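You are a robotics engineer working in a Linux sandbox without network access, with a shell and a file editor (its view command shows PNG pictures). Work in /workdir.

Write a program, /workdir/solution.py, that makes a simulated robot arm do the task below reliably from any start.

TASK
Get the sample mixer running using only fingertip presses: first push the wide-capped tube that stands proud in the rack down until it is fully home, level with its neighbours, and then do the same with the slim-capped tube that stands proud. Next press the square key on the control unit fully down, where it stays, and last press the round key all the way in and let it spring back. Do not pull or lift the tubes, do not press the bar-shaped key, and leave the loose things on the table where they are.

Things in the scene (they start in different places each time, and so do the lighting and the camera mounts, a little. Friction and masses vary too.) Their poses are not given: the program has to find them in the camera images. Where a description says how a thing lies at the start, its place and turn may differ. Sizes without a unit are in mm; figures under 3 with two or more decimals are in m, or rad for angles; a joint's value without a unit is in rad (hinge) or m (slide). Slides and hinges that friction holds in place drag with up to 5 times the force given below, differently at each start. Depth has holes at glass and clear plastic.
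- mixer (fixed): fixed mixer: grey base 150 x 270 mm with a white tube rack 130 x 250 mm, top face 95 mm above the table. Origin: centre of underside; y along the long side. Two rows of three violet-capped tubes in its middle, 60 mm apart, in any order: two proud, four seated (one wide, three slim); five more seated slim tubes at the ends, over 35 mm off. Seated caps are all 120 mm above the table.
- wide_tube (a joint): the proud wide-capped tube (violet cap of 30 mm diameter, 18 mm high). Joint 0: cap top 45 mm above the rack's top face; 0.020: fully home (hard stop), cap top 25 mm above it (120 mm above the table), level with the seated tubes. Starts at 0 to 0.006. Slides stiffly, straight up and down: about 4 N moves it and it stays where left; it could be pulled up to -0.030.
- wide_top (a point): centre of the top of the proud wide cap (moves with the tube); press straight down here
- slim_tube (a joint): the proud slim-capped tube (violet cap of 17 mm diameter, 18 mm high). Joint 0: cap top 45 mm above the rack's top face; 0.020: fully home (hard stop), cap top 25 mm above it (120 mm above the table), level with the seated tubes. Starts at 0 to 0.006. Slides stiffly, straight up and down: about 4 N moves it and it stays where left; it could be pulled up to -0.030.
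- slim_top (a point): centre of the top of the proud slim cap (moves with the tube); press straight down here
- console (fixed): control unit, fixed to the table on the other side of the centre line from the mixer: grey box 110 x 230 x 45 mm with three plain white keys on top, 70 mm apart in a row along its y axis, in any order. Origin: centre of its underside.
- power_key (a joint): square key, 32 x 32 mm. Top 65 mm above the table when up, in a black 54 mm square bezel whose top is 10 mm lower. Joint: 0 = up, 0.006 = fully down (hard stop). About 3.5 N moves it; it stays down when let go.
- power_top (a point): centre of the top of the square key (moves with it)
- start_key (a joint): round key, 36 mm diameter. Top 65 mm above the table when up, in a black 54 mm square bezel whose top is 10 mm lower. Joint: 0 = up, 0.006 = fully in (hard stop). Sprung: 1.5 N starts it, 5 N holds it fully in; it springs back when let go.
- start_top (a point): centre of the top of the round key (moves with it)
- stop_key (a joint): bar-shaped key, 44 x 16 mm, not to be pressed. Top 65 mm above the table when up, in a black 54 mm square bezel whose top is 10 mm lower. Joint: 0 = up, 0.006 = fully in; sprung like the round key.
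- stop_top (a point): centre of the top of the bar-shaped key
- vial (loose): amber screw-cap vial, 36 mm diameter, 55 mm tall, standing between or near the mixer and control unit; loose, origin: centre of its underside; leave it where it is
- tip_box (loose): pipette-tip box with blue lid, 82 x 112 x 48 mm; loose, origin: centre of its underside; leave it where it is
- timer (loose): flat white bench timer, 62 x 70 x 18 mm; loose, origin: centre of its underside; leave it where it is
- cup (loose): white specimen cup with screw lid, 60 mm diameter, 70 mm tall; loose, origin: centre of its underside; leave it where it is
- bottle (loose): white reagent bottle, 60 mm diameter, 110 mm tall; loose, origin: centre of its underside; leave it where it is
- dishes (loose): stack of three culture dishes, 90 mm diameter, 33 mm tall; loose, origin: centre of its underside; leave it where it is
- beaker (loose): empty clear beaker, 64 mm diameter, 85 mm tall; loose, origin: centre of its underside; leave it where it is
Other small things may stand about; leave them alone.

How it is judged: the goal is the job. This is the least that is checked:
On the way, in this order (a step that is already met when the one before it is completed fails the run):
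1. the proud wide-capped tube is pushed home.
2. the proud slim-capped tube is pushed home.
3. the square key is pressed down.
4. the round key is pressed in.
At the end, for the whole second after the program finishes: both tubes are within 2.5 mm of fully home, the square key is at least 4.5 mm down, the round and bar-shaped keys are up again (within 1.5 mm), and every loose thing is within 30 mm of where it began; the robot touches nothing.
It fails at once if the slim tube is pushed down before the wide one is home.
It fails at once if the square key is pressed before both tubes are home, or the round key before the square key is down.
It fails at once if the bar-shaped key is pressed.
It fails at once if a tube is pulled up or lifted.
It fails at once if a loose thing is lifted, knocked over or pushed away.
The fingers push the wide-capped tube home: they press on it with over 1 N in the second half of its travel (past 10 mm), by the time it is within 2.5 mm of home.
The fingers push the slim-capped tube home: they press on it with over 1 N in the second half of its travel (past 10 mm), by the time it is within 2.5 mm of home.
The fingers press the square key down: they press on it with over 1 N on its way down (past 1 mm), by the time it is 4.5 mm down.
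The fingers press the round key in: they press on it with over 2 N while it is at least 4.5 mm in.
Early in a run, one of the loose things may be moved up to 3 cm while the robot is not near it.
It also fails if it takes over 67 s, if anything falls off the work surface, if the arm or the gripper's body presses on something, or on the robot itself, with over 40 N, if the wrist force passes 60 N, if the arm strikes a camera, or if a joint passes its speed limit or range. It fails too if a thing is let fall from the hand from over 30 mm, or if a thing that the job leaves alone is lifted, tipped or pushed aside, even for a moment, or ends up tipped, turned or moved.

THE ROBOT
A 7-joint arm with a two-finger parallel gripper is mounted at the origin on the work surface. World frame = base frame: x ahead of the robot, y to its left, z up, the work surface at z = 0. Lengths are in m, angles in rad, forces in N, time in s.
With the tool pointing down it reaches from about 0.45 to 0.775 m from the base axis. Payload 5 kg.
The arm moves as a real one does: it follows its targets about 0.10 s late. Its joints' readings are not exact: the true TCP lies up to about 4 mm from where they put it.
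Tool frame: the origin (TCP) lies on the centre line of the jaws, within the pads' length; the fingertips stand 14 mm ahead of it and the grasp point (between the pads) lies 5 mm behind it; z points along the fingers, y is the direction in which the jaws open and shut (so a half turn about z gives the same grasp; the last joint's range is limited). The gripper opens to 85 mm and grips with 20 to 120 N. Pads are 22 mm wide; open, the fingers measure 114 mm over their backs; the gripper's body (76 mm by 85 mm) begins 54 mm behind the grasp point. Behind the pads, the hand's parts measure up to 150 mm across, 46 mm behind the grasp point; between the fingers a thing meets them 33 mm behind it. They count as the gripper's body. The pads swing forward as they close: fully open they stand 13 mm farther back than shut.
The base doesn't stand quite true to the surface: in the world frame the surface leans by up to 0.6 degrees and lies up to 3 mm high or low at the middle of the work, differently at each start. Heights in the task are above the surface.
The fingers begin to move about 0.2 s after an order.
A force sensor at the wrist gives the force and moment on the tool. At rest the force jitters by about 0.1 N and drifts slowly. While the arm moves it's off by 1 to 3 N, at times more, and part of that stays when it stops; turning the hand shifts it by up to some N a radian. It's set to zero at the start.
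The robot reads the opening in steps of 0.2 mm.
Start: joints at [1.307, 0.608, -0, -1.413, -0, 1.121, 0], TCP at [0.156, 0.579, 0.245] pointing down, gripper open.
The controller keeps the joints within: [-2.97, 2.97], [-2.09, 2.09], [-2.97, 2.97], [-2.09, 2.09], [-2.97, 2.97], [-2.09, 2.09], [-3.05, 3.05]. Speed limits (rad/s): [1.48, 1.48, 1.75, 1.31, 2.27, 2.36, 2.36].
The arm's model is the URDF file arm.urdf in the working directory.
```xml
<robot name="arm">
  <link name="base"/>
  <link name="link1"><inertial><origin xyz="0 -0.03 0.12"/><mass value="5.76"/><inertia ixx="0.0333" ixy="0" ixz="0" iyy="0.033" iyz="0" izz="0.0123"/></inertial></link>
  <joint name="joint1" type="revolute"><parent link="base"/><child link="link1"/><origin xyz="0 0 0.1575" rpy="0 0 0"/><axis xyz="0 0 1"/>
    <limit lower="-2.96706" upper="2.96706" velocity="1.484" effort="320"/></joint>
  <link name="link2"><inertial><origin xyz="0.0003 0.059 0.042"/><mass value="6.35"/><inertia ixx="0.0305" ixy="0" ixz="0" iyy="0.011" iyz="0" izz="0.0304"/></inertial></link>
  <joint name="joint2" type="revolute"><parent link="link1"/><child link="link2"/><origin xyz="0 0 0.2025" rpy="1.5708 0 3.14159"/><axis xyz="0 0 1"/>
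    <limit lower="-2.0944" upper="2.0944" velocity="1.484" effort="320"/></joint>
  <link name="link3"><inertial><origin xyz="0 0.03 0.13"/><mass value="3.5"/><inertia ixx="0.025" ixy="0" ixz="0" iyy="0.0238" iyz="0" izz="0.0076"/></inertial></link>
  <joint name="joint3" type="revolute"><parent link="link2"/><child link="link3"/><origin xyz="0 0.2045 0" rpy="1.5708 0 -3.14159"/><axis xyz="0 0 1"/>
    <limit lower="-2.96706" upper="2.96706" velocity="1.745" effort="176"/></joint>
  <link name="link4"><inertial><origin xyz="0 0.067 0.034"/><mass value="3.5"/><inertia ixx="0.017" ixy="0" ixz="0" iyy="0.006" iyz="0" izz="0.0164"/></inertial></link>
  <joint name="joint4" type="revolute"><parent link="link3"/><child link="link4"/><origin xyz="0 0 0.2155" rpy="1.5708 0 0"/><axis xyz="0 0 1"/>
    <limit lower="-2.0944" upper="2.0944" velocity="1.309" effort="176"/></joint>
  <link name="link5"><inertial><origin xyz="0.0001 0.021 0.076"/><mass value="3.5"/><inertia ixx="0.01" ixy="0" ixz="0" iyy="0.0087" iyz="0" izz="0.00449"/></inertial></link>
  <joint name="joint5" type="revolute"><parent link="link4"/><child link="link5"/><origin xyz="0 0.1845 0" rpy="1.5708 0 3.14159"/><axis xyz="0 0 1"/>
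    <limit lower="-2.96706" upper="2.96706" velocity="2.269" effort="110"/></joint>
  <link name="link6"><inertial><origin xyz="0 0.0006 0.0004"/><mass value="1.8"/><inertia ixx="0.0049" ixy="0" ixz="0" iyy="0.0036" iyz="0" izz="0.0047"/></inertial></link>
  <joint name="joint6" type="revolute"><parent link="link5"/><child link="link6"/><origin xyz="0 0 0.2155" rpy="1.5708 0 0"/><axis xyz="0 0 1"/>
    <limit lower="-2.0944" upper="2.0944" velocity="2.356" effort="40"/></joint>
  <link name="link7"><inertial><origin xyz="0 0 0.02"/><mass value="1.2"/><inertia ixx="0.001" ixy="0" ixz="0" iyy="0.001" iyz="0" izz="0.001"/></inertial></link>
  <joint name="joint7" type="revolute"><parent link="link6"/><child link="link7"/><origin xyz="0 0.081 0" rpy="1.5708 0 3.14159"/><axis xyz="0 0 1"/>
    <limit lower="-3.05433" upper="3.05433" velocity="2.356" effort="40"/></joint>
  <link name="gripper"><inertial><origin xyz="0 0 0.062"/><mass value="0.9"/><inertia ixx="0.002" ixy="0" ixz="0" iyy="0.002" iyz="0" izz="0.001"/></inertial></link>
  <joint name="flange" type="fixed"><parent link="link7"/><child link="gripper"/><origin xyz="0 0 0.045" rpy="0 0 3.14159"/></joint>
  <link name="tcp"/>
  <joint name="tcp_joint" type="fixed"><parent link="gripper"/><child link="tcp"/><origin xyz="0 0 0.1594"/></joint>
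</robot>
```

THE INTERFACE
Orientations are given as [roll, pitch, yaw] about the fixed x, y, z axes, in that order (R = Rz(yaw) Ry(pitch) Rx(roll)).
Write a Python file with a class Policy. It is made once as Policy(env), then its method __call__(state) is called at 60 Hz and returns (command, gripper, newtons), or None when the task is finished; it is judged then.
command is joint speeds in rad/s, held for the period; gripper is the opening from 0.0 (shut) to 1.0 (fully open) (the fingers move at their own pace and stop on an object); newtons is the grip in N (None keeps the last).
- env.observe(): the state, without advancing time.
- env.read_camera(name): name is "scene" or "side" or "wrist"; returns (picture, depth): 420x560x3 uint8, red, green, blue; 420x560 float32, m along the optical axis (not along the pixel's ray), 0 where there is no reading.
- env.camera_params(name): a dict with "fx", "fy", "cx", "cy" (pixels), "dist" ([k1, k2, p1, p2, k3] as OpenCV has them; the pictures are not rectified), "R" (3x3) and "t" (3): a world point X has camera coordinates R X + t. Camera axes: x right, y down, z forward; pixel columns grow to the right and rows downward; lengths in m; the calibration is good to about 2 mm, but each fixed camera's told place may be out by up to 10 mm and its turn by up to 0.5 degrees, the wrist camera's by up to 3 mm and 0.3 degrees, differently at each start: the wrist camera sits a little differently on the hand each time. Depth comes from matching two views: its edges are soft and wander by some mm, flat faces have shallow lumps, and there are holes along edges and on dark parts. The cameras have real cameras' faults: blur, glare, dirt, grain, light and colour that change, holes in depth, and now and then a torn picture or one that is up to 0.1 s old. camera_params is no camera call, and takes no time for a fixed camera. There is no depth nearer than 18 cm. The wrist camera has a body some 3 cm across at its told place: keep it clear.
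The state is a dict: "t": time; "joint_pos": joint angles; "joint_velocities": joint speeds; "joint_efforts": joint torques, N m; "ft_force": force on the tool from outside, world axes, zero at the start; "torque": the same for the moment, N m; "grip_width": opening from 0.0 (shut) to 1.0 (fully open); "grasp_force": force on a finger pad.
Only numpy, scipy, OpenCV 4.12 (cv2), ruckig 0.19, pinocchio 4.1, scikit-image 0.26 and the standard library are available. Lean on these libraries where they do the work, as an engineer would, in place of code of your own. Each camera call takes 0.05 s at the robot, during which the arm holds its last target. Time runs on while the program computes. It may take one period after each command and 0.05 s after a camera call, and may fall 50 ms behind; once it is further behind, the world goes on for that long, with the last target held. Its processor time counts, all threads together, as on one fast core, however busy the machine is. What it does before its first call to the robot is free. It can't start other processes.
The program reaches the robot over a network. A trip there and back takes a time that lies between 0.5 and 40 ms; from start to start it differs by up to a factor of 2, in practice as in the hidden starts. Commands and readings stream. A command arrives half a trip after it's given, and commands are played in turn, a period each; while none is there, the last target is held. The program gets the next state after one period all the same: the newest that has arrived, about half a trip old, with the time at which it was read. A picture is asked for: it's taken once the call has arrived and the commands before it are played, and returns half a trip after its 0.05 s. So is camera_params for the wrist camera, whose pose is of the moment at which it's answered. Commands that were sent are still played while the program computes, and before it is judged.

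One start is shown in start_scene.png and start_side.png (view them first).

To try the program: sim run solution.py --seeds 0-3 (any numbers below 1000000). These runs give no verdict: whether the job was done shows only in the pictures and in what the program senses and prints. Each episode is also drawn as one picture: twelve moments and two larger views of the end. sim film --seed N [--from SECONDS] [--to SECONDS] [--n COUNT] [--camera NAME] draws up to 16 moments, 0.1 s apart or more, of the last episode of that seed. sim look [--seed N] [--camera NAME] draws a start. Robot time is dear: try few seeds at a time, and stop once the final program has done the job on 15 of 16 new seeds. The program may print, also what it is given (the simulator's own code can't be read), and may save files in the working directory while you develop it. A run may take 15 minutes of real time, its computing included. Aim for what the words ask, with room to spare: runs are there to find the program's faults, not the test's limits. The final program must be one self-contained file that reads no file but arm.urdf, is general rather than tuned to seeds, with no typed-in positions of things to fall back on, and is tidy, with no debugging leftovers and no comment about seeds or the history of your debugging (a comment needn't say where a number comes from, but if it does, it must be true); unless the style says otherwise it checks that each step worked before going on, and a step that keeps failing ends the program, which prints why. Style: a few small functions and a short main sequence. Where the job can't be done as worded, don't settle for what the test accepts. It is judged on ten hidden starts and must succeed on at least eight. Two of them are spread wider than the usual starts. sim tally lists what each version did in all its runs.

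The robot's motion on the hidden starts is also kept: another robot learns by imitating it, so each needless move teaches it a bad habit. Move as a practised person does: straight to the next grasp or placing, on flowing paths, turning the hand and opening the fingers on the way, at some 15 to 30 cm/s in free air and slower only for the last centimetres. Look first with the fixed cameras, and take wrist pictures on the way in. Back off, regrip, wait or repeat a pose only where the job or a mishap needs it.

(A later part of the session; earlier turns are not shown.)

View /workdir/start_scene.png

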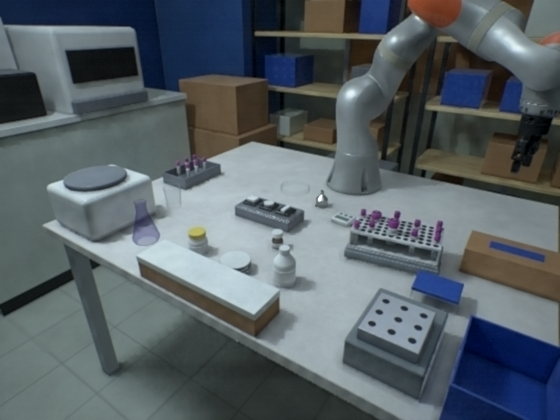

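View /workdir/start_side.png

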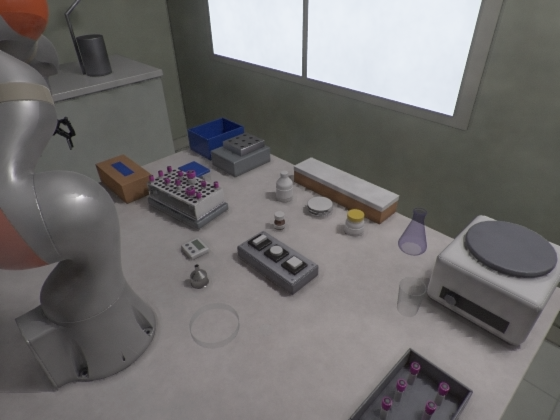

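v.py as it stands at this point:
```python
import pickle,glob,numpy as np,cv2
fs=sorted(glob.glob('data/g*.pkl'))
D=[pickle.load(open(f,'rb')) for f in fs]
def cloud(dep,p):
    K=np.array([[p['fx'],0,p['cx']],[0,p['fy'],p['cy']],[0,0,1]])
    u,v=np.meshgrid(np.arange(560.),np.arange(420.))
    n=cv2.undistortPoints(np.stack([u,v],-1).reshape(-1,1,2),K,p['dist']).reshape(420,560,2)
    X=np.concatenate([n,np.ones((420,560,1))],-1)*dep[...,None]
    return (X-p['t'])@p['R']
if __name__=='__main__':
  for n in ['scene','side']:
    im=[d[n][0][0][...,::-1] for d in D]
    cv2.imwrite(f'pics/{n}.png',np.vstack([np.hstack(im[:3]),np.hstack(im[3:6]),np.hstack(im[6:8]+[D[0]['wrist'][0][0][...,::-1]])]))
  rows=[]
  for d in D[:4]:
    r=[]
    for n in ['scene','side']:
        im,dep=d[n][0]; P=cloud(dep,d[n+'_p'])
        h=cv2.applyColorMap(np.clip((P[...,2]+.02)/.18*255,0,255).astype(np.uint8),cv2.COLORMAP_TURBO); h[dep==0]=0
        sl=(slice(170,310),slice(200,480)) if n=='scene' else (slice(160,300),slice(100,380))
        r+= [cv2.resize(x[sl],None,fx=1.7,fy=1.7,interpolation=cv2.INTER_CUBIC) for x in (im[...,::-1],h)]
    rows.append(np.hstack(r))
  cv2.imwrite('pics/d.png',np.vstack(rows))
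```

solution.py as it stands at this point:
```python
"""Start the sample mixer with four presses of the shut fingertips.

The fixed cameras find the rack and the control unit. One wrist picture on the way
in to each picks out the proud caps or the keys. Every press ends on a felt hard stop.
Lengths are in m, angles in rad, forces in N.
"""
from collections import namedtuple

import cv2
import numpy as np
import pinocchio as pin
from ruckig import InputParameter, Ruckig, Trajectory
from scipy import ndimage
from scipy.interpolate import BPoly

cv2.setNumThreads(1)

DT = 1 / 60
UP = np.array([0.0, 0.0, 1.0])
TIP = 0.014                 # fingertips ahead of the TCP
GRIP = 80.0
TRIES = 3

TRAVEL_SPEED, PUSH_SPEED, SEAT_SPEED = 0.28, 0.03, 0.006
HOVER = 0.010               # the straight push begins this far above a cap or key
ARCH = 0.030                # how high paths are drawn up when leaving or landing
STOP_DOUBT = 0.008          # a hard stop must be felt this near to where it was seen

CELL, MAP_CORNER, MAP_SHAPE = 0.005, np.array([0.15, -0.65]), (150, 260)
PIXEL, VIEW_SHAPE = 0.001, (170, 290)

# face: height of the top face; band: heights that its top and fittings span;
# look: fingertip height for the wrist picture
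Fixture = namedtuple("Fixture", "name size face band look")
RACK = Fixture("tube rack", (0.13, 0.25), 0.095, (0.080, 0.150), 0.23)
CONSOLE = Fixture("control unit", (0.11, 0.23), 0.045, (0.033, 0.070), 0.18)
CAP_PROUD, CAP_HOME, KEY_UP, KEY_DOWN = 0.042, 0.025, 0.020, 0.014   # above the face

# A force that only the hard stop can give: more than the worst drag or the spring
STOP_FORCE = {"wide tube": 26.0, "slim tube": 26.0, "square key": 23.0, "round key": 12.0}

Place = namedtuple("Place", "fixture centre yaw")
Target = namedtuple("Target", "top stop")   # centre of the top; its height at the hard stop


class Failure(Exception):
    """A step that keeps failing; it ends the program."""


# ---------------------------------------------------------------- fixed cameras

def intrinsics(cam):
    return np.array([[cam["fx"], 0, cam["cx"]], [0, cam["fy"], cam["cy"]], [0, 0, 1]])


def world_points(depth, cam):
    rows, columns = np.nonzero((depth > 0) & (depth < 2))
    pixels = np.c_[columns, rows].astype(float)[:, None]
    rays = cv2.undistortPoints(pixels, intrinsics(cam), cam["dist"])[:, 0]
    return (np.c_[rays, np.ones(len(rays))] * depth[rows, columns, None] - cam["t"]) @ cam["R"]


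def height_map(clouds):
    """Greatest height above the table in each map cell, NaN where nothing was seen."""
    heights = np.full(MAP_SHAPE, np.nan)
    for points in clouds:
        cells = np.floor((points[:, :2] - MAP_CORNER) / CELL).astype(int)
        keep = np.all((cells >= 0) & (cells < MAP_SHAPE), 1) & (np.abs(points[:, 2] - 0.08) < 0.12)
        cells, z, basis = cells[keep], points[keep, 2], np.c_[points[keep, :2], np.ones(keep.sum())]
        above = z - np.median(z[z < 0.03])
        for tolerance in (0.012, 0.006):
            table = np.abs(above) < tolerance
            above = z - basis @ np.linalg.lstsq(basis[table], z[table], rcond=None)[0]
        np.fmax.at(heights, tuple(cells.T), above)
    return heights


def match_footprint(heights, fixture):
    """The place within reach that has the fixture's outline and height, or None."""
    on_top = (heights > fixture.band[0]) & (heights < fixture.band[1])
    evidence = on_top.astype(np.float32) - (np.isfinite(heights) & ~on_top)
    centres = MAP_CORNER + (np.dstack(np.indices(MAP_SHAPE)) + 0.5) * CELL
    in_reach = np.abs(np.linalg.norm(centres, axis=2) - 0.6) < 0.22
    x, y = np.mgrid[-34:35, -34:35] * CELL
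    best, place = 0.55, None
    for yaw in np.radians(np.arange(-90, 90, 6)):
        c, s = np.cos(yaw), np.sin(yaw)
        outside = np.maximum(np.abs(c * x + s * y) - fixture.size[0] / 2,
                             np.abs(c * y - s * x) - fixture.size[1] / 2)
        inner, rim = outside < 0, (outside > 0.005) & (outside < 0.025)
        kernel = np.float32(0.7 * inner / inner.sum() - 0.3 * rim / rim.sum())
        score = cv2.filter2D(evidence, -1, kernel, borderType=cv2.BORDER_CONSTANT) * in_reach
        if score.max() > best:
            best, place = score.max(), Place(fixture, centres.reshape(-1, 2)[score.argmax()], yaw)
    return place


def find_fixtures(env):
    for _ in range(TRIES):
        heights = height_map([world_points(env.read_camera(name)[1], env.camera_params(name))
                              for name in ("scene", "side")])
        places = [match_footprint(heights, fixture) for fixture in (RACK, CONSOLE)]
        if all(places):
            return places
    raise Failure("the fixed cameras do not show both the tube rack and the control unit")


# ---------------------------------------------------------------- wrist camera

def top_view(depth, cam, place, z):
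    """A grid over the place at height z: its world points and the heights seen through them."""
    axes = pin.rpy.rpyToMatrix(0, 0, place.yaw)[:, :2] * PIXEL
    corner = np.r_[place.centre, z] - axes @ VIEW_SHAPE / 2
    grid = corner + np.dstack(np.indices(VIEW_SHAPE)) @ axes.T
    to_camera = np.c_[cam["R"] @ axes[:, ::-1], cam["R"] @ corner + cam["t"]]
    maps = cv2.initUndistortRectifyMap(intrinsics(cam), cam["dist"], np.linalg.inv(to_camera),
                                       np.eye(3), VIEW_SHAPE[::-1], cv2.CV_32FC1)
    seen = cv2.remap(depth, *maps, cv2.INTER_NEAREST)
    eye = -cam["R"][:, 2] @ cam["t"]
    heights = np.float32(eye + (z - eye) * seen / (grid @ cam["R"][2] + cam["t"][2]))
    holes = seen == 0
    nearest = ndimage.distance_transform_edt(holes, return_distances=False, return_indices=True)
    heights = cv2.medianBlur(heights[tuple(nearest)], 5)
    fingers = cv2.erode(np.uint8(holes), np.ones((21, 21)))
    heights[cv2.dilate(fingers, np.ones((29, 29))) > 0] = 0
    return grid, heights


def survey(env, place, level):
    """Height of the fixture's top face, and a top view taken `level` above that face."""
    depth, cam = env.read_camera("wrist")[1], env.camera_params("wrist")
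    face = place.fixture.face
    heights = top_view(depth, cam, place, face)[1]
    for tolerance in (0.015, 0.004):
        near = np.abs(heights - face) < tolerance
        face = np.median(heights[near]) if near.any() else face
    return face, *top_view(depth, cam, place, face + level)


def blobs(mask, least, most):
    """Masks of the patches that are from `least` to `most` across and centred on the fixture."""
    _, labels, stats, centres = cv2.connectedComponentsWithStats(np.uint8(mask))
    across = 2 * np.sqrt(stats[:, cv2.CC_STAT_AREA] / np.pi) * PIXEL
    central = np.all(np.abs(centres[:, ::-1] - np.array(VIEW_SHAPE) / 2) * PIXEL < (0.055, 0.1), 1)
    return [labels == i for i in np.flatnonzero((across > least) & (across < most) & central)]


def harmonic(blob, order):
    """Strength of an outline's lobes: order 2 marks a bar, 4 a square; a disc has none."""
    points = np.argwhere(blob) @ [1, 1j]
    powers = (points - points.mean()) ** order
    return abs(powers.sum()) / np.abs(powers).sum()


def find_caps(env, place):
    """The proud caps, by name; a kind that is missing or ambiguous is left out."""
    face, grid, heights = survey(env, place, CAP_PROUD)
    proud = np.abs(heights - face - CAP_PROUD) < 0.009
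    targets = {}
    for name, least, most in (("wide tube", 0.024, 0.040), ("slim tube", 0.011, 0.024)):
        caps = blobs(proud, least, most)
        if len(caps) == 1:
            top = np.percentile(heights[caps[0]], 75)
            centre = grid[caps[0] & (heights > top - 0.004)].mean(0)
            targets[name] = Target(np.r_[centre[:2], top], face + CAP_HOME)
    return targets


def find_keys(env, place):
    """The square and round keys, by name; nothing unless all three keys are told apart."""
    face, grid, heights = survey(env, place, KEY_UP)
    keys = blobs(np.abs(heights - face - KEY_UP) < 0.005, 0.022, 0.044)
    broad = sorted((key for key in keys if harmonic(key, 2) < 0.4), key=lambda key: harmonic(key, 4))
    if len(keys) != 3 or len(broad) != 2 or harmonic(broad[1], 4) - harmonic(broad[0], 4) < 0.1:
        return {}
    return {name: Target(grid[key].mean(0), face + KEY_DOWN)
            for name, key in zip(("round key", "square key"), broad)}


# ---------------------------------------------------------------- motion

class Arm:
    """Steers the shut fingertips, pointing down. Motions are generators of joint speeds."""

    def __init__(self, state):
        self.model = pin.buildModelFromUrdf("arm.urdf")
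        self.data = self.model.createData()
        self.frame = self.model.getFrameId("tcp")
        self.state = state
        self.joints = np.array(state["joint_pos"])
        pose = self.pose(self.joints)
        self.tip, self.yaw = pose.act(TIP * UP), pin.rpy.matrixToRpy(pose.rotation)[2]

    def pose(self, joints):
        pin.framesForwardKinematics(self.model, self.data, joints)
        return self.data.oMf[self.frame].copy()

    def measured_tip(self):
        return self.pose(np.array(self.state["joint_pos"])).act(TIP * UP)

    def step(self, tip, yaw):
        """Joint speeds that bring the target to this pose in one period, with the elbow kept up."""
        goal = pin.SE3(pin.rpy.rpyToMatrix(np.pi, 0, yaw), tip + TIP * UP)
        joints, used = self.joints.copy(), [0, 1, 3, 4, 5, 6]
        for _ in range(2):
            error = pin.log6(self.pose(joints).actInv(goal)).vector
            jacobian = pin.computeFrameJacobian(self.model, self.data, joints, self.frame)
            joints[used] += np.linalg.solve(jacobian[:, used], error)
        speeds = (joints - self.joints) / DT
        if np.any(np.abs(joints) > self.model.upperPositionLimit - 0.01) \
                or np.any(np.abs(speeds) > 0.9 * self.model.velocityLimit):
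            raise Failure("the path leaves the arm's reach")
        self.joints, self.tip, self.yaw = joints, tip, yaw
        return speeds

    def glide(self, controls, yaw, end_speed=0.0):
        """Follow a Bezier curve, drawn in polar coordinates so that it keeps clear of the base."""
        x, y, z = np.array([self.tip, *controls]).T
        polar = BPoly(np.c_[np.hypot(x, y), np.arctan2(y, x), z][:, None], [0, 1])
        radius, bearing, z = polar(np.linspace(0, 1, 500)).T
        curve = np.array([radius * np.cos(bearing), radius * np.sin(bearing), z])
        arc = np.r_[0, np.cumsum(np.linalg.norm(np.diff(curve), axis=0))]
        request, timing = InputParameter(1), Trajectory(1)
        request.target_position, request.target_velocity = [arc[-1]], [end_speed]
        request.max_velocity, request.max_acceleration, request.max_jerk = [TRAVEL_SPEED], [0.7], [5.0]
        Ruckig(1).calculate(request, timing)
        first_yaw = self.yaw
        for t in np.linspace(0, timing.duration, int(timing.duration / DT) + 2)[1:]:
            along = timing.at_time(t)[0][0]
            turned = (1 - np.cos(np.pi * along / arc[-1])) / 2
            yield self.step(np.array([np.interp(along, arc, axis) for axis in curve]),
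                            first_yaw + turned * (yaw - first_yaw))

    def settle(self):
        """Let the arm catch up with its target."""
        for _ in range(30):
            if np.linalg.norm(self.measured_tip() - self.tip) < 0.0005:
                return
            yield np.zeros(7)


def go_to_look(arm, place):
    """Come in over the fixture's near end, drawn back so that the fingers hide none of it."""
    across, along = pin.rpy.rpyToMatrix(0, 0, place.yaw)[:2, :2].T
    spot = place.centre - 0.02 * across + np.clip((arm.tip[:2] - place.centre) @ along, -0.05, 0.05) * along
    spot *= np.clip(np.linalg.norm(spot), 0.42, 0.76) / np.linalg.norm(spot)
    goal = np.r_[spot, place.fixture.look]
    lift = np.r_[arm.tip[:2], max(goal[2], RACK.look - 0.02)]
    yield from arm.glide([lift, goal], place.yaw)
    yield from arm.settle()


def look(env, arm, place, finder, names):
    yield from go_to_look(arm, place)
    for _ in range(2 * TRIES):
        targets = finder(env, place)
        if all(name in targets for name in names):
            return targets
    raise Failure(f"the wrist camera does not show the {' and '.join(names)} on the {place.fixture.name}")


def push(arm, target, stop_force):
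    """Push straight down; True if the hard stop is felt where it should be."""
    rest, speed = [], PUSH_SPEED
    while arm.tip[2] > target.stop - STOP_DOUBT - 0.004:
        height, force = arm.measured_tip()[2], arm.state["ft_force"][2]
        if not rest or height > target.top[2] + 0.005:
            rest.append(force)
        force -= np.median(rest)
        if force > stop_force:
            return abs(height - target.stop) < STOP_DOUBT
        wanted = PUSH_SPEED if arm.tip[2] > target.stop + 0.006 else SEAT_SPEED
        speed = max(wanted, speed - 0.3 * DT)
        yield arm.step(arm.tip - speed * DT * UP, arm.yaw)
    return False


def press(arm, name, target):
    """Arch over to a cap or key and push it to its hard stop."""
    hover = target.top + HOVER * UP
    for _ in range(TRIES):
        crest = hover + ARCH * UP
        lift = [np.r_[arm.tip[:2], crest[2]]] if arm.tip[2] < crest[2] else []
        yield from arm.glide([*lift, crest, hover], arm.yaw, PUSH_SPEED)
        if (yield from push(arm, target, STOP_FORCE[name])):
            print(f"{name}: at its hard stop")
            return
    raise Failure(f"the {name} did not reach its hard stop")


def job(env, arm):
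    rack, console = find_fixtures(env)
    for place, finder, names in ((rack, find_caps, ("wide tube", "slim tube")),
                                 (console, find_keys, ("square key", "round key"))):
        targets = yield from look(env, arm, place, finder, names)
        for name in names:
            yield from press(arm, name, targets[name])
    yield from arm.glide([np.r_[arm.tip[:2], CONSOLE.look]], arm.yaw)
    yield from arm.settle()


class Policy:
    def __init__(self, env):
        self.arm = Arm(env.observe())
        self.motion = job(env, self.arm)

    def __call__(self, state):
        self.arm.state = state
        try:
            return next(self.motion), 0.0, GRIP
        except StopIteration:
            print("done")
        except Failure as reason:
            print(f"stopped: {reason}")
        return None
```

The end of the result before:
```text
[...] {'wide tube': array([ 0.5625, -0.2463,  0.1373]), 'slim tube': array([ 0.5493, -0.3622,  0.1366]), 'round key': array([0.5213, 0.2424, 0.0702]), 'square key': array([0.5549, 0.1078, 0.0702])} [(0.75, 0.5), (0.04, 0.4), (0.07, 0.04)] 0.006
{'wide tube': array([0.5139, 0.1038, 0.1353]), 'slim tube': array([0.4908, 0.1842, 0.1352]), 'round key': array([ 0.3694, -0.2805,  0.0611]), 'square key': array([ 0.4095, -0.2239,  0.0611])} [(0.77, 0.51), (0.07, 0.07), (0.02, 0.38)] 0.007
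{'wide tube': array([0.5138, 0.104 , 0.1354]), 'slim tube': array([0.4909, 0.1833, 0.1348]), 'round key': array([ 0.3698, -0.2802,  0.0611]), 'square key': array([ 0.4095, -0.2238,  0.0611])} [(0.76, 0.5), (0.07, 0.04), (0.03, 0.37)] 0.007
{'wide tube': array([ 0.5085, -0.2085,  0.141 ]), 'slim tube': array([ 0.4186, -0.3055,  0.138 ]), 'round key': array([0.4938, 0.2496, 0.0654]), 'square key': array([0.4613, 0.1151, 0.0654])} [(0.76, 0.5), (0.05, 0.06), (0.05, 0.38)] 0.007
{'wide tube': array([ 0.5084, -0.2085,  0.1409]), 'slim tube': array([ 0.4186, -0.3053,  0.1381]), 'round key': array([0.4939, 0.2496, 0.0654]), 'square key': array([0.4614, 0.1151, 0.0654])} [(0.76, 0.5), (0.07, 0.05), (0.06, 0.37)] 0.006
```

```bash
cd /workdir; cat solution.py tail.py > dev.py; sim run dev.py --seeds 0-2
cat > plot.py <<'E'
import pickle,glob,sys,numpy as np,cv2
rows=[]
for f in sorted(glob.glob('data/r*.pkl'))[-int(sys.argv[1]):]:
    L,rec,EV=pickle.load(open(f,'rb')); r=[]
    for t0,t1,(top,stop),ok in EV[:4]:
        s=L[(L[:,0]>=t0)&(L[:,0]<=t1+.35)]
        im=np.full((260,450,3),255,np.uint8)
        X=lambda z:(330-(z-stop)*1e4); Y=lambda f:240-f*5
        for F in range(0,50,10): cv2.line(im,(0,int(Y(F))),(450,int(Y(F))),(220,)*3)
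        for z in np.arange(-.01,.035,.005): cv2.line(im,(int(X(stop+z)),0),(int(X(stop+z)),260),(220,)*3)
        for z in (stop,top[2]): cv2.line(im,(int(X(z)),0),(int(X(z)),260),(0,160,0))
        for zc,fv,c in ((3,s[:,9],(255,160,0)),(6,s[:,9],(0,0,255)),(6,np.hypot(s[:,7],s[:,8]),(0,0,0))):
            cv2.polylines(im,[np.c_[X(s[:,zc]),Y(fv)].astype(np.int32)],False,c)
        cv2.putText(im,f'{f[5:8]} {ok} {t1-t0:.2f}s pk{s[:,9].max():.0f} g{s[:,10].max():.3f}',(5,15),0,.5,(0,0,0)); r.append(im)
    while len(r)<4: r.append(np.zeros((260,450,3),np.uint8))
    rows.append(np.hstack(r))
cv2.imwrite('pics/f.png',np.vstack(rows))
E
python3 plot.py 3
```

View /workdir/pics/f.png

```text
seed 0: ran (20.27 s, 0.17 s of it while the program computed)
  peaks (forces smoothed over 0.04 s; joint_speed as a share of its limit): {'wrist_N': 32.93, 'joint_speed': 0.32}
  printed:
    wide tube: at its hard stop
    slim tube: at its hard stop
    square key: at its hard stop
    round key: at its hard stop
    done
    saved 2
seed 1: ran (18.02 s, 0.17 s of it while the program computed)
  peaks (forces smoothed over 0.04 s; joint_speed as a share of its limit): {'wrist_N': 33.05, 'joint_speed': 0.52}
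  printed:
    wide tube: at its hard stop
    slim tube: at its hard stop
    square key: at its hard stop
    round key: at its hard stop
    done
    saved 0
seed 2: ran (20.2 s, 0.17 s of it while the program computed)
  peaks (forces smoothed over 0.04 s; joint_speed as a share of its limit): {'wrist_N': 35.43, 'joint_speed': 0.47}
  printed:
    wide tube: at its hard stop
    slim tube: at its hard stop
    square key: at its hard stop
    round key: at its hard stop
    done
    saved 1
seed 0 drawn, picture: /workdir/pics/film_17_0.png
seed 1 drawn, picture: /workdir/pics/film_17_1.png
seed 2 drawn, picture: /workdir/pics/film_17_2.png
3 run
```

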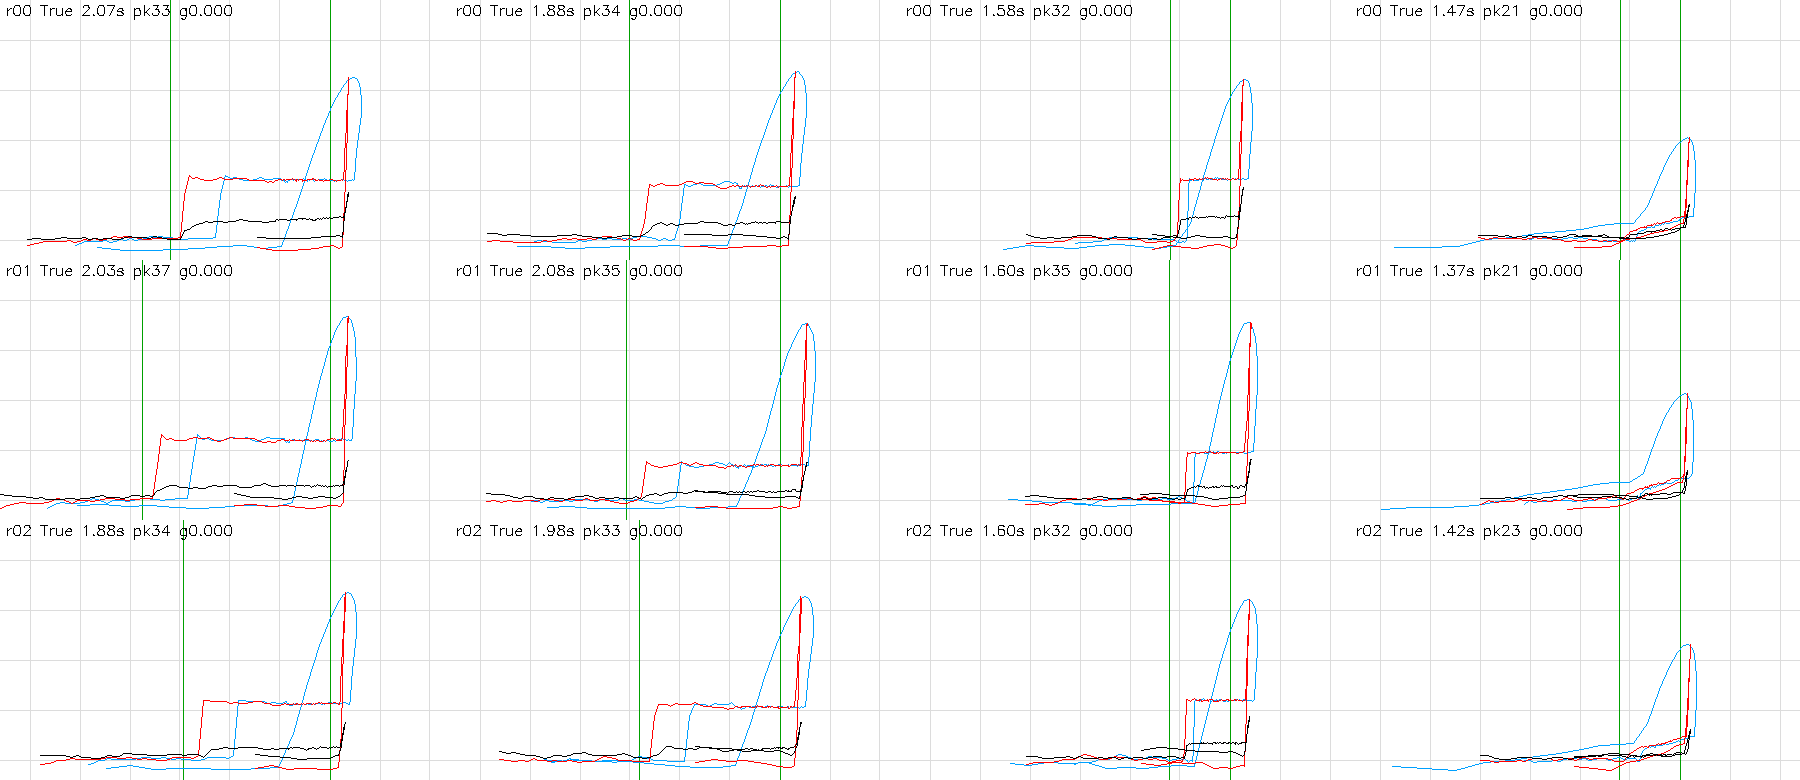

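```bash
cd /workdir; python3 - <<'E'
s=open('solution.py').read()
def rep(a,b):
    global s
    assert s.count(a)==1,a
    s=s.replace(a,b)
rep('''STOP_DOUBT = 0.008 ''','''SLOW_ZONE = 0.006           # the push slows down this far above the hard stop
STOP_DOUBT = 0.008 ''')
rep('''
CELL, MAP_CORNER''','''NEAR, HAND = 0.425, 0.30    # least distance of the wrist from the base axis; wrist to fingertips

CELL, MAP_CORNER''')
rep('{"wide tube": 26.0, "slim tube": 26.0, "square key": 23.0, "round key": 12.0}','{"wide tube": 25.0, "slim tube": 25.0, "square key": 22.0, "round key": 10.0}')
rep('''

# ---------------------------------------------------------------- motion
''','''

def keys_at_rest(env, place, targets):
    """Whether the square key has stayed down and the round key has sprung back."""
    face, grid, heights = survey(env, place, KEY_UP)
    for name, level in (("square key", KEY_DOWN), ("round key", KEY_UP)):
        middle = np.linalg.norm(grid[..., :2] - targets[name].top[:2], axis=2) < 0.008
        if abs(np.median(heights[middle]) - face - level) > 0.0025:
            return False
    return True


# ---------------------------------------------------------------- motion
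''')
rep('''        """Joint speeds that bring the target to this pose in one period, with the elbow kept up."""
        goal = pin.SE3(pin.rpy.rpyToMatrix(np.pi, 0, yaw), tip + TIP * UP)
''','''        """Joint speeds that reach this pose in one period. Close to the base the hand leans out."""
        radius = np.hypot(*tip[:2])
        lean = pin.exp3(np.cross(UP, tip / radius) * max(0.0, NEAR - radius) / HAND)
        goal = pin.SE3(lean @ pin.rpy.rpyToMatrix(np.pi, 0, yaw), tip + TIP * lean @ UP)
''')
rep('''        request.max_velocity, request.max_acceleration, request.max_jerk = [TRAVEL_SPEED], [0.7], [5.0]
''','''        twist = abs(yaw - self.yaw - (bearing[-1] - bearing[0]))
        request.max_velocity = [min(TRAVEL_SPEED, TWIST_SPEED * arc[-1] / max(twist, 0.01))]
        request.max_acceleration, request.max_jerk = [0.7], [5.0]
''')
rep('''HOVER = 0.010 ''','''TWIST_SPEED = 1.0           # greatest mean speed of the last joint, rad/s
HOVER = 0.010 ''')
rep("< 0.0005:","< 0.0002:")
rep("target.stop + 0.006 else","target.stop + SLOW_ZONE else")
a=s.index('def go_to_look'); b=s.index('def push(')
s=s[:a]+'''def look(env, arm, place, finder, names):
    """Find the named targets from above the fixture's near end, or else from farther along."""
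    across, along = pin.rpy.rpyToMatrix(0, 0, place.yaw)[:2, :2].T
    near_end = np.copysign(0.05, (arm.tip[:2] - place.centre) @ along) * along
    for shift in (near_end, 0, -near_end):
        spot = place.centre + shift - 0.02 * across     # drawn back: the fingers hide nothing
        lift = np.r_[arm.tip[:2], max(place.fixture.look, CLEAR)]
        yield from arm.glide([lift, np.r_[spot, place.fixture.look]], place.yaw)
        yield from arm.settle()
        for _ in range(TRIES):
            targets = finder(env, place)
            if all(name in targets for name in names):
                return targets
    raise Failure(f"the wrist camera does not show the {' and '.join(names)}")


'''+s[b:]
rep('''ARCH = 0.030                # how high paths are drawn up when leaving or landing
''','''ARCH = 0.030                # paths land from this far above that
CLEAR = 0.21                # paths from one fixture to the next are drawn up to this height
''')
a=s.index('def press('); b=s.index('class Policy')
s=s[:a]+'''def withdraw(arm, place):
    yield from arm.glide([np.r_[arm.tip[:2], place.fixture.look]], arm.yaw)
    yield from arm.settle()


def press(env, arm, place, finder, name, target):
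    """Arch over to a cap or key and push it to its hard stop; after a miss, look again."""
    for attempt in range(TRIES):
        if attempt:
            target = (yield from look(env, arm, place, finder, ())).get(name, target)
        hover = target.top + HOVER * UP
        crest = hover + ARCH * UP
        lift = [np.r_[arm.tip[:2], crest[2]]] if arm.tip[2] < crest[2] else []
        yield from arm.glide([*lift, crest, hover], arm.yaw, PUSH_SPEED)
        pressed = yield from push(arm, target, STOP_FORCE[name])
        print(f"{name}: {'pressed to its hard stop' if pressed else 'no hard stop where it should be'}")
        if pressed:
            return
    yield from withdraw(arm, place)
    raise Failure(f"the {name} would not go fully down")


def job(env, arm):
    rack, console = find_fixtures(env)
    for place, finder, names in ((rack, find_caps, ("wide tube", "slim tube")),
                                 (console, find_keys, ("square key", "round key"))):
        targets = yield from look(env, arm, place, finder, names)
        for name in names:
            yield from press(env, arm, place, finder, name, targets[name])
    yield from withdraw(arm, console)
    if not any(keys_at_rest(env, console, targets) for _ in range(TRIES)):
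        raise Failure("the square key is not seen down, or the round key is not seen up")


'''+s[b:]
rep('"name size face band look"','"size face band look"')
rep('Fixture("tube rack", ','Fixture(');rep('Fixture("control unit", ','Fixture(')
rep('# face: height of the top face;','# size: footprint; face: height of the top face;')
open('solution.py','w').write(s)
E
cat > t4.py <<'E'
from solution import *
from v import D
rng=np.random.default_rng(0)
# runner-up margin of the footprint match
import solution as S
for d in D:
    H=height_map([world_points(d[n][1][1],d[n+'_p']) for n in ('scene','side')])
    o=[]
    for fx in (RACK,CONSOLE):
        p=match_footprint(H,fx); H2=H.copy()
        c=MAP_CORNER+(np.dstack(np.indices(MAP_SHAPE))+.5)*CELL
        H2[np.linalg.norm(c-p.centre,axis=2)<.15]=0
        o.append((p.centre.round(3),match_footprint(H2,fx)))
    print(o)
# kinematics over a wide spread
bad=0;mx=0;zs=[]
for k in range(60):
    arm=Arm({'joint_pos':np.array([1.307,.608,0,-1.413,0,1.121,0])}); sg=rng.choice([-1,1])
    def run(g):
        global mx
        while True:
            try: v=next(g)
            except StopIteration as e: return e.value
            arm.state={'joint_pos':arm.joints,'ft_force':np.array([0,0,40.*(arm.tip[2]<stop)])}; mx=max(mx,(abs(v)/arm.model.velocityLimit).max())
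            assert np.linalg.norm(arm.measured_tip()-arm.tip)<1e-4
    try:
        for fx,s_,top,stop in ((RACK,sg,.14,.12),(CONSOLE,-sg,.065,.059)):
            r=rng.choice([.43,.72]); b=s_*rng.uniform(.15,.8); pl=Place(fx,r*np.array([np.cos(b),np.sin(b)]),rng.uniform(-1.57,1.5))
            run(look(None,arm,pl,lambda e,p:{},()))
            for sy in (-1,1):
                xy=pl.centre+pin.rpy.rpyToMatrix(0,0,pl.yaw)[:2,:2]@[rng.choice([-.03,.03]),sy*.06]
                import io,contextlib
                with contextlib.redirect_stdout(io.StringIO()): run(press(None,arm,pl,None,'wide tube',Target(np.r_[xy,top],stop)))
        run(withdraw(arm,pl))
    except Failure as e: bad+=1; print(e,pl,arm.tip,arm.joints)
print(bad,mx)
E
python3 t4.py
```

View /workdir/pics/film_17_2.png

```text
[(array([ 0.582, -0.298]), None), (array([0.532, 0.178]), None)]
[(array([0.572, 0.182]), None), (array([ 0.578, -0.268]), None)]
[(array([ 0.402, -0.248]), None), (array([0.502, 0.208]), None)]
[(array([0.632, 0.132]), None), (array([ 0.558, -0.272]), None)]
[(array([0.518, 0.178]), None), (array([ 0.412, -0.223]), None)]
[(array([0.602, 0.108]), None), (array([ 0.412, -0.283]), None)]
[(array([ 0.468, -0.248]), None), (array([0.478, 0.182]), None)]
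[(array([ 0.488, -0.328]), None), (array([0.528, 0.127]), None)]
the path leaves the arm's reach Place(fixture=Fixture(size=(0.13, 0.25), face=0.095, band=(0.08, 0.15), look=0.23), centre=array([0.6822254 , 0.23014887]), yaw=-1.4442112815158823) [0.64890522 0.25702638 0.16079698] [ 3.77136875e-01  9.06777280e-01  0.00000000e+00 -1.07183345e+00
 -1.03184143e-07  1.16297927e+00  1.82134916e+00]
the path leaves the arm's reach Place(fixture=Fixture(size=(0.13, 0.25), face=0.095, band=(0.08, 0.15), look=0.23), centre=array([ 0.53009669, -0.48723455]), yaw=0.2923718316052424) [ 0.53495137 -0.48816845  0.20380567] [-7.39700207e-01  9.36854648e-01  0.00000000e+00 -9.01027970e-01
  1.09486538e-06  1.30370738e+00 -1.03207116e+00]
the path leaves the arm's reach Place(fixture=Fixture(size=(0.11, 0.23), face=0.045, band=(0.033, 0.07), look=0.18), centre=array([ 0.50802375, -0.51020767]), yaw=0.5346138923557329) [ 0.55660273 -0.5321138   0.08371783] [-7.62903484e-01  1.19990854e+00  0.00000000e+00 -6.99537575e-01
  2.44334409e-06  1.24214388e+00 -1.29751806e+00]
the path leaves the arm's reach Place(fixture=Fixture(size=(0.13, 0.25), face=0.095, band=(0.08, 0.15), look=0.23), centre=array([0.66237655, 0.28223625]), yaw=-1.1552537295811975) [0.64746279 0.24263973 0.16076532] [ 3.58559219e-01  8.90765292e-01  0.00000000e+00 -1.10230955e+00
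 -3.11362392e-07  1.14851516e+00  1.51381406e+00]
the path leaves the arm's reach Place(fixture=Fixture(size=(0.13, 0.25), face=0.095, band=(0.08, 0.15), look=0.23), centre=array([ 0.68785984, -0.21271776]), yaw=-1.4102946057322625) [ 0.66758408 -0.24812111  0.1625842 ] [-3.55844272e-01  9.41362963e-01  0.00000000e+00 -1.00108595e+00
  3.79686732e-07  1.19914109e+00  1.05445110e+00]
the path leaves the arm's reach Place(fixture=Fixture(size=(0.13, 0.25), face=0.095, band=(0.08, 0.15), look=0.23), centre=array([ 0.65756304, -0.29327607]), yaw=0.6848645653913994) [ 0.66226195 -0.29258932  0.20381538] [-4.16012401e-01  9.36276749e-01  0.00000000e+00 -9.02087486e-01
  1.08792538e-06  1.30322576e+00 -1.10087609e+00]
the path leaves the arm's reach Place(fixture=Fixture(size=(0.11, 0.23), face=0.045, band=(0.033, 0.07), look=0.18), centre=array([ 0.51228695, -0.50592696]), yaw=-1.5248516437563164) [ 0.4894128  -0.49776468  0.09233268] [-7.93854364e-01  9.89503923e-01  0.00000000e+00 -1.10168791e+00
 -3.92292642e-07  1.05039817e+00  7.30997709e-01]
the path leaves the arm's reach Place(fixture=Fixture(size=(0.11, 0.23), face=0.045, band=(0.033, 0.07), look=0.18), centre=array([0.65209756, 0.3052356 ]), yaw=1.2882231600621459) [0.70150714 0.31496644 0.08283343] [ 4.22014902e-01  1.19726768e+00  0.00000000e+00 -7.07247965e-01
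  2.39120388e-06  1.23707436e+00 -8.66208940e-01]
the path leaves the arm's reach Place(fixture=Fixture(size=(0.13, 0.25), face=0.095, band=(0.08, 0.15), look=0.23), centre=array([0.61406492, 0.37593121]), yaw=-1.4829183291014905) [0.59955339 0.34631681 0.16541433] [ 5.23808137e-01  8.88056697e-01  0.00000000e+00 -1.09472165e+00
 -2.51340558e-07  1.15881166e+00  2.00672760e+00]
the path leaves the arm's reach Place(fixture=Fixture(size=(0.11, 0.23), face=0.045, band=(0.033, 0.07), look=0.18), centre=array([ 0.65742415, -0.29358728]), yaw=0.9774982348037755) [ 0.70724996 -0.30084245  0.08282639] [-4.02178380e-01  1.19591085e+00  0.00000000e+00 -7.10027294e-01
  2.37210864e-06  1.23565186e+00 -1.37967729e+00]
the path leaves the arm's reach Place(fixture=Fixture(size=(0.13, 0.25), face=0.095, band=(0.08, 0.15), look=0.23), centre=array([ 0.54553774, -0.46988145]), yaw=1.1356130203047081) [ 0.54391385 -0.49820635  0.19916691] [-7.41561898e-01  9.81028253e-01  0.00000000e+00 -8.29615359e-01
  1.56003605e-06  1.33094639e+00 -1.87717426e+00]
the path leaves the arm's reach Place(fixture=Fixture(size=(0.11, 0.23), face=0.045, band=(0.033, 0.07), look=0.18), centre=array([ 0.68553827, -0.2200847 ]), yaw=-1.136373070313833) [ 0.6613101  -0.22084205  0.09231139] [-3.22298150e-01  9.87556290e-01  0.00000000e+00 -1.10566670e+00
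 -4.21470986e-07  1.04836701e+00  8.14075365e-01]
the path leaves the arm's reach Place(fixture=Fixture(size=(0.11, 0.23), face=0.045, band=(0.033, 0.07), look=0.18), centre=array([0.62270157, 0.36144537]), yaw=-0.9740215972252637) [0.62199021 0.32410519 0.09228911] [ 4.80371199e-01  9.97256948e-01  0.00000000e+00 -1.08621582e+00
 -2.79229259e-07  1.05811723e+00  1.45439316e+00]
the path leaves the arm's reach Place(fixture=Fixture(size=(0.13, 0.25), face=0.095, band=(0.08, 0.15), look=0.23), centre=array([0.70450954, 0.14854732]), yaw=1.4445640678989882) [0.70763468 0.15165006 0.20380981] [ 2.11116349e-01  9.35362537e-01  0.00000000e+00 -9.03817549e-01
  1.07656700e-06  1.30240991e+00 -1.23344683e+00]
the path leaves the arm's reach Place(fixture=Fixture(size=(0.13, 0.25), face=0.095, band=(0.08, 0.15), look=0.23), centre=array([ 0.71146078, -0.11056019]), yaw=0.8020330477619433) [ 0.71626608 -0.10864482  0.20378435] [-1.50530685e-01  9.37598914e-01  0.00000000e+00 -8.99686037e-01
  1.10364466e-06  1.30430505e+00 -9.52562858e-01]
the path leaves the arm's reach Place(fixture=Fixture(size=(0.11, 0.23), face=0.045, band=(0.033, 0.07), look=0.18), centre=array([0.64102294, 0.32785604]), yaw=-1.0679217122768057) [0.63437918 0.31381343 0.09397743] [ 4.59385067e-01  1.01022205e+00  0.00000000e+00 -1.05532005e+00
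 -5.41161263e-08  1.07604790e+00  1.52730705e+00]
the path leaves the arm's reach Place(fixture=Fixture(size=(0.11, 0.23), face=0.045, band=(0.033, 0.07), look=0.18), centre=array([ 0.5673422 , -0.44330895]), yaw=-1.2852713901432211) [ 0.55181712 -0.44303501  0.09397537] [-6.76481753e-01  1.00999734e+00  0.00000000e+00 -1.05577767e+00
 -5.74228277e-08  1.07581499e+00  6.08789908e-01]
the path leaves the arm's reach Place(fixture=Fixture(size=(0.13, 0.25), face=0.095, band=(0.08, 0.15), look=0.23), centre=array([ 0.6168637 , -0.37132085]), yaw=0.44122166645353755) [ 0.62195916 -0.37132535  0.2037927 ] [-5.38225310e-01  9.37339075e-01  0.00000000e+00 -9.00152199e-01
  1.10059600e-06  1.30409873e+00 -9.79446101e-01]
the path leaves the arm's reach Place(fixture=Fixture(size=(0.13, 0.25), face=0.095, band=(0.08, 0.15), look=0.23), centre=array([ 0.70671112, -0.13769313]), yaw=0.99341378615229) [ 0.71896392 -0.18014175  0.15882993] [-2.45498832e-01  1.02671749e+00  0.00000000e+00 -8.46604092e-01
  1.41939863e-06  1.26826842e+00 -1.23891231e+00]
the path leaves the arm's reach Place(fixture=Fixture(size=(0.13, 0.25), face=0.095, band=(0.08, 0.15), look=0.23), centre=array([0.52975385, 0.48760727]), yaw=-0.10822848905592797) [0.51346708 0.46010121 0.16129048] [ 7.30641825e-01  8.85373678e-01  0.00000000e+00 -1.11107965e+00
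 -3.70418046e-07  1.14513667e+00  8.38871471e-01]
the path leaves the arm's reach Place(fixture=Fixture(size=(0.13, 0.25), face=0.095, band=(0.08, 0.15), look=0.23), centre=array([ 0.67853068, -0.24082382]), yaw=0.786692468849264) [ 0.68309563 -0.23977249  0.20381673] [-3.37569098e-01  9.36095978e-01  0.00000000e+00 -9.02423241e-01
  1.08572405e-06  1.30307078e+00 -1.12426069e+00]
the path leaves the arm's reach Place(fixture=Fixture(size=(0.13, 0.25), face=0.095, band=(0.08, 0.15), look=0.23), centre=array([0.66192459, 0.2832946 ]), yaw=-1.343615088868736) [0.62609506 0.30662131 0.16079153] [ 4.55406475e-01  9.04771839e-01  0.00000000e+00 -1.07565949e+00
 -1.29284674e-07  1.16115867e+00  1.79902258e+00]
the path leaves the arm's reach Place(fixture=Fixture(size=(0.11, 0.23), face=0.045, band=(0.033, 0.07), look=0.18), centre=array([ 0.55672791, -0.45656767]), yaw=0.06373265356623659) [ 0.58140533 -0.49688465  0.08445408] [-7.07169112e-01  1.18116162e+00  0.00000000e+00 -7.35703931e-01
  2.19401120e-06  1.22472445e+00 -7.70902395e-01]
the path leaves the arm's reach Place(fixture=Fixture(size=(0.13, 0.25), face=0.095, band=(0.08, 0.15), look=0.23), centre=array([0.66920835, 0.26563166]), yaw=-1.0449641791365305) [0.6686394  0.25932059 0.16813542] [ 3.69977993e-01  9.49024036e-01  0.00000000e+00 -9.71622359e-01
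  5.84661007e-07  1.22094361e+00  1.41494290e+00]
24 0.8993095455589615
```

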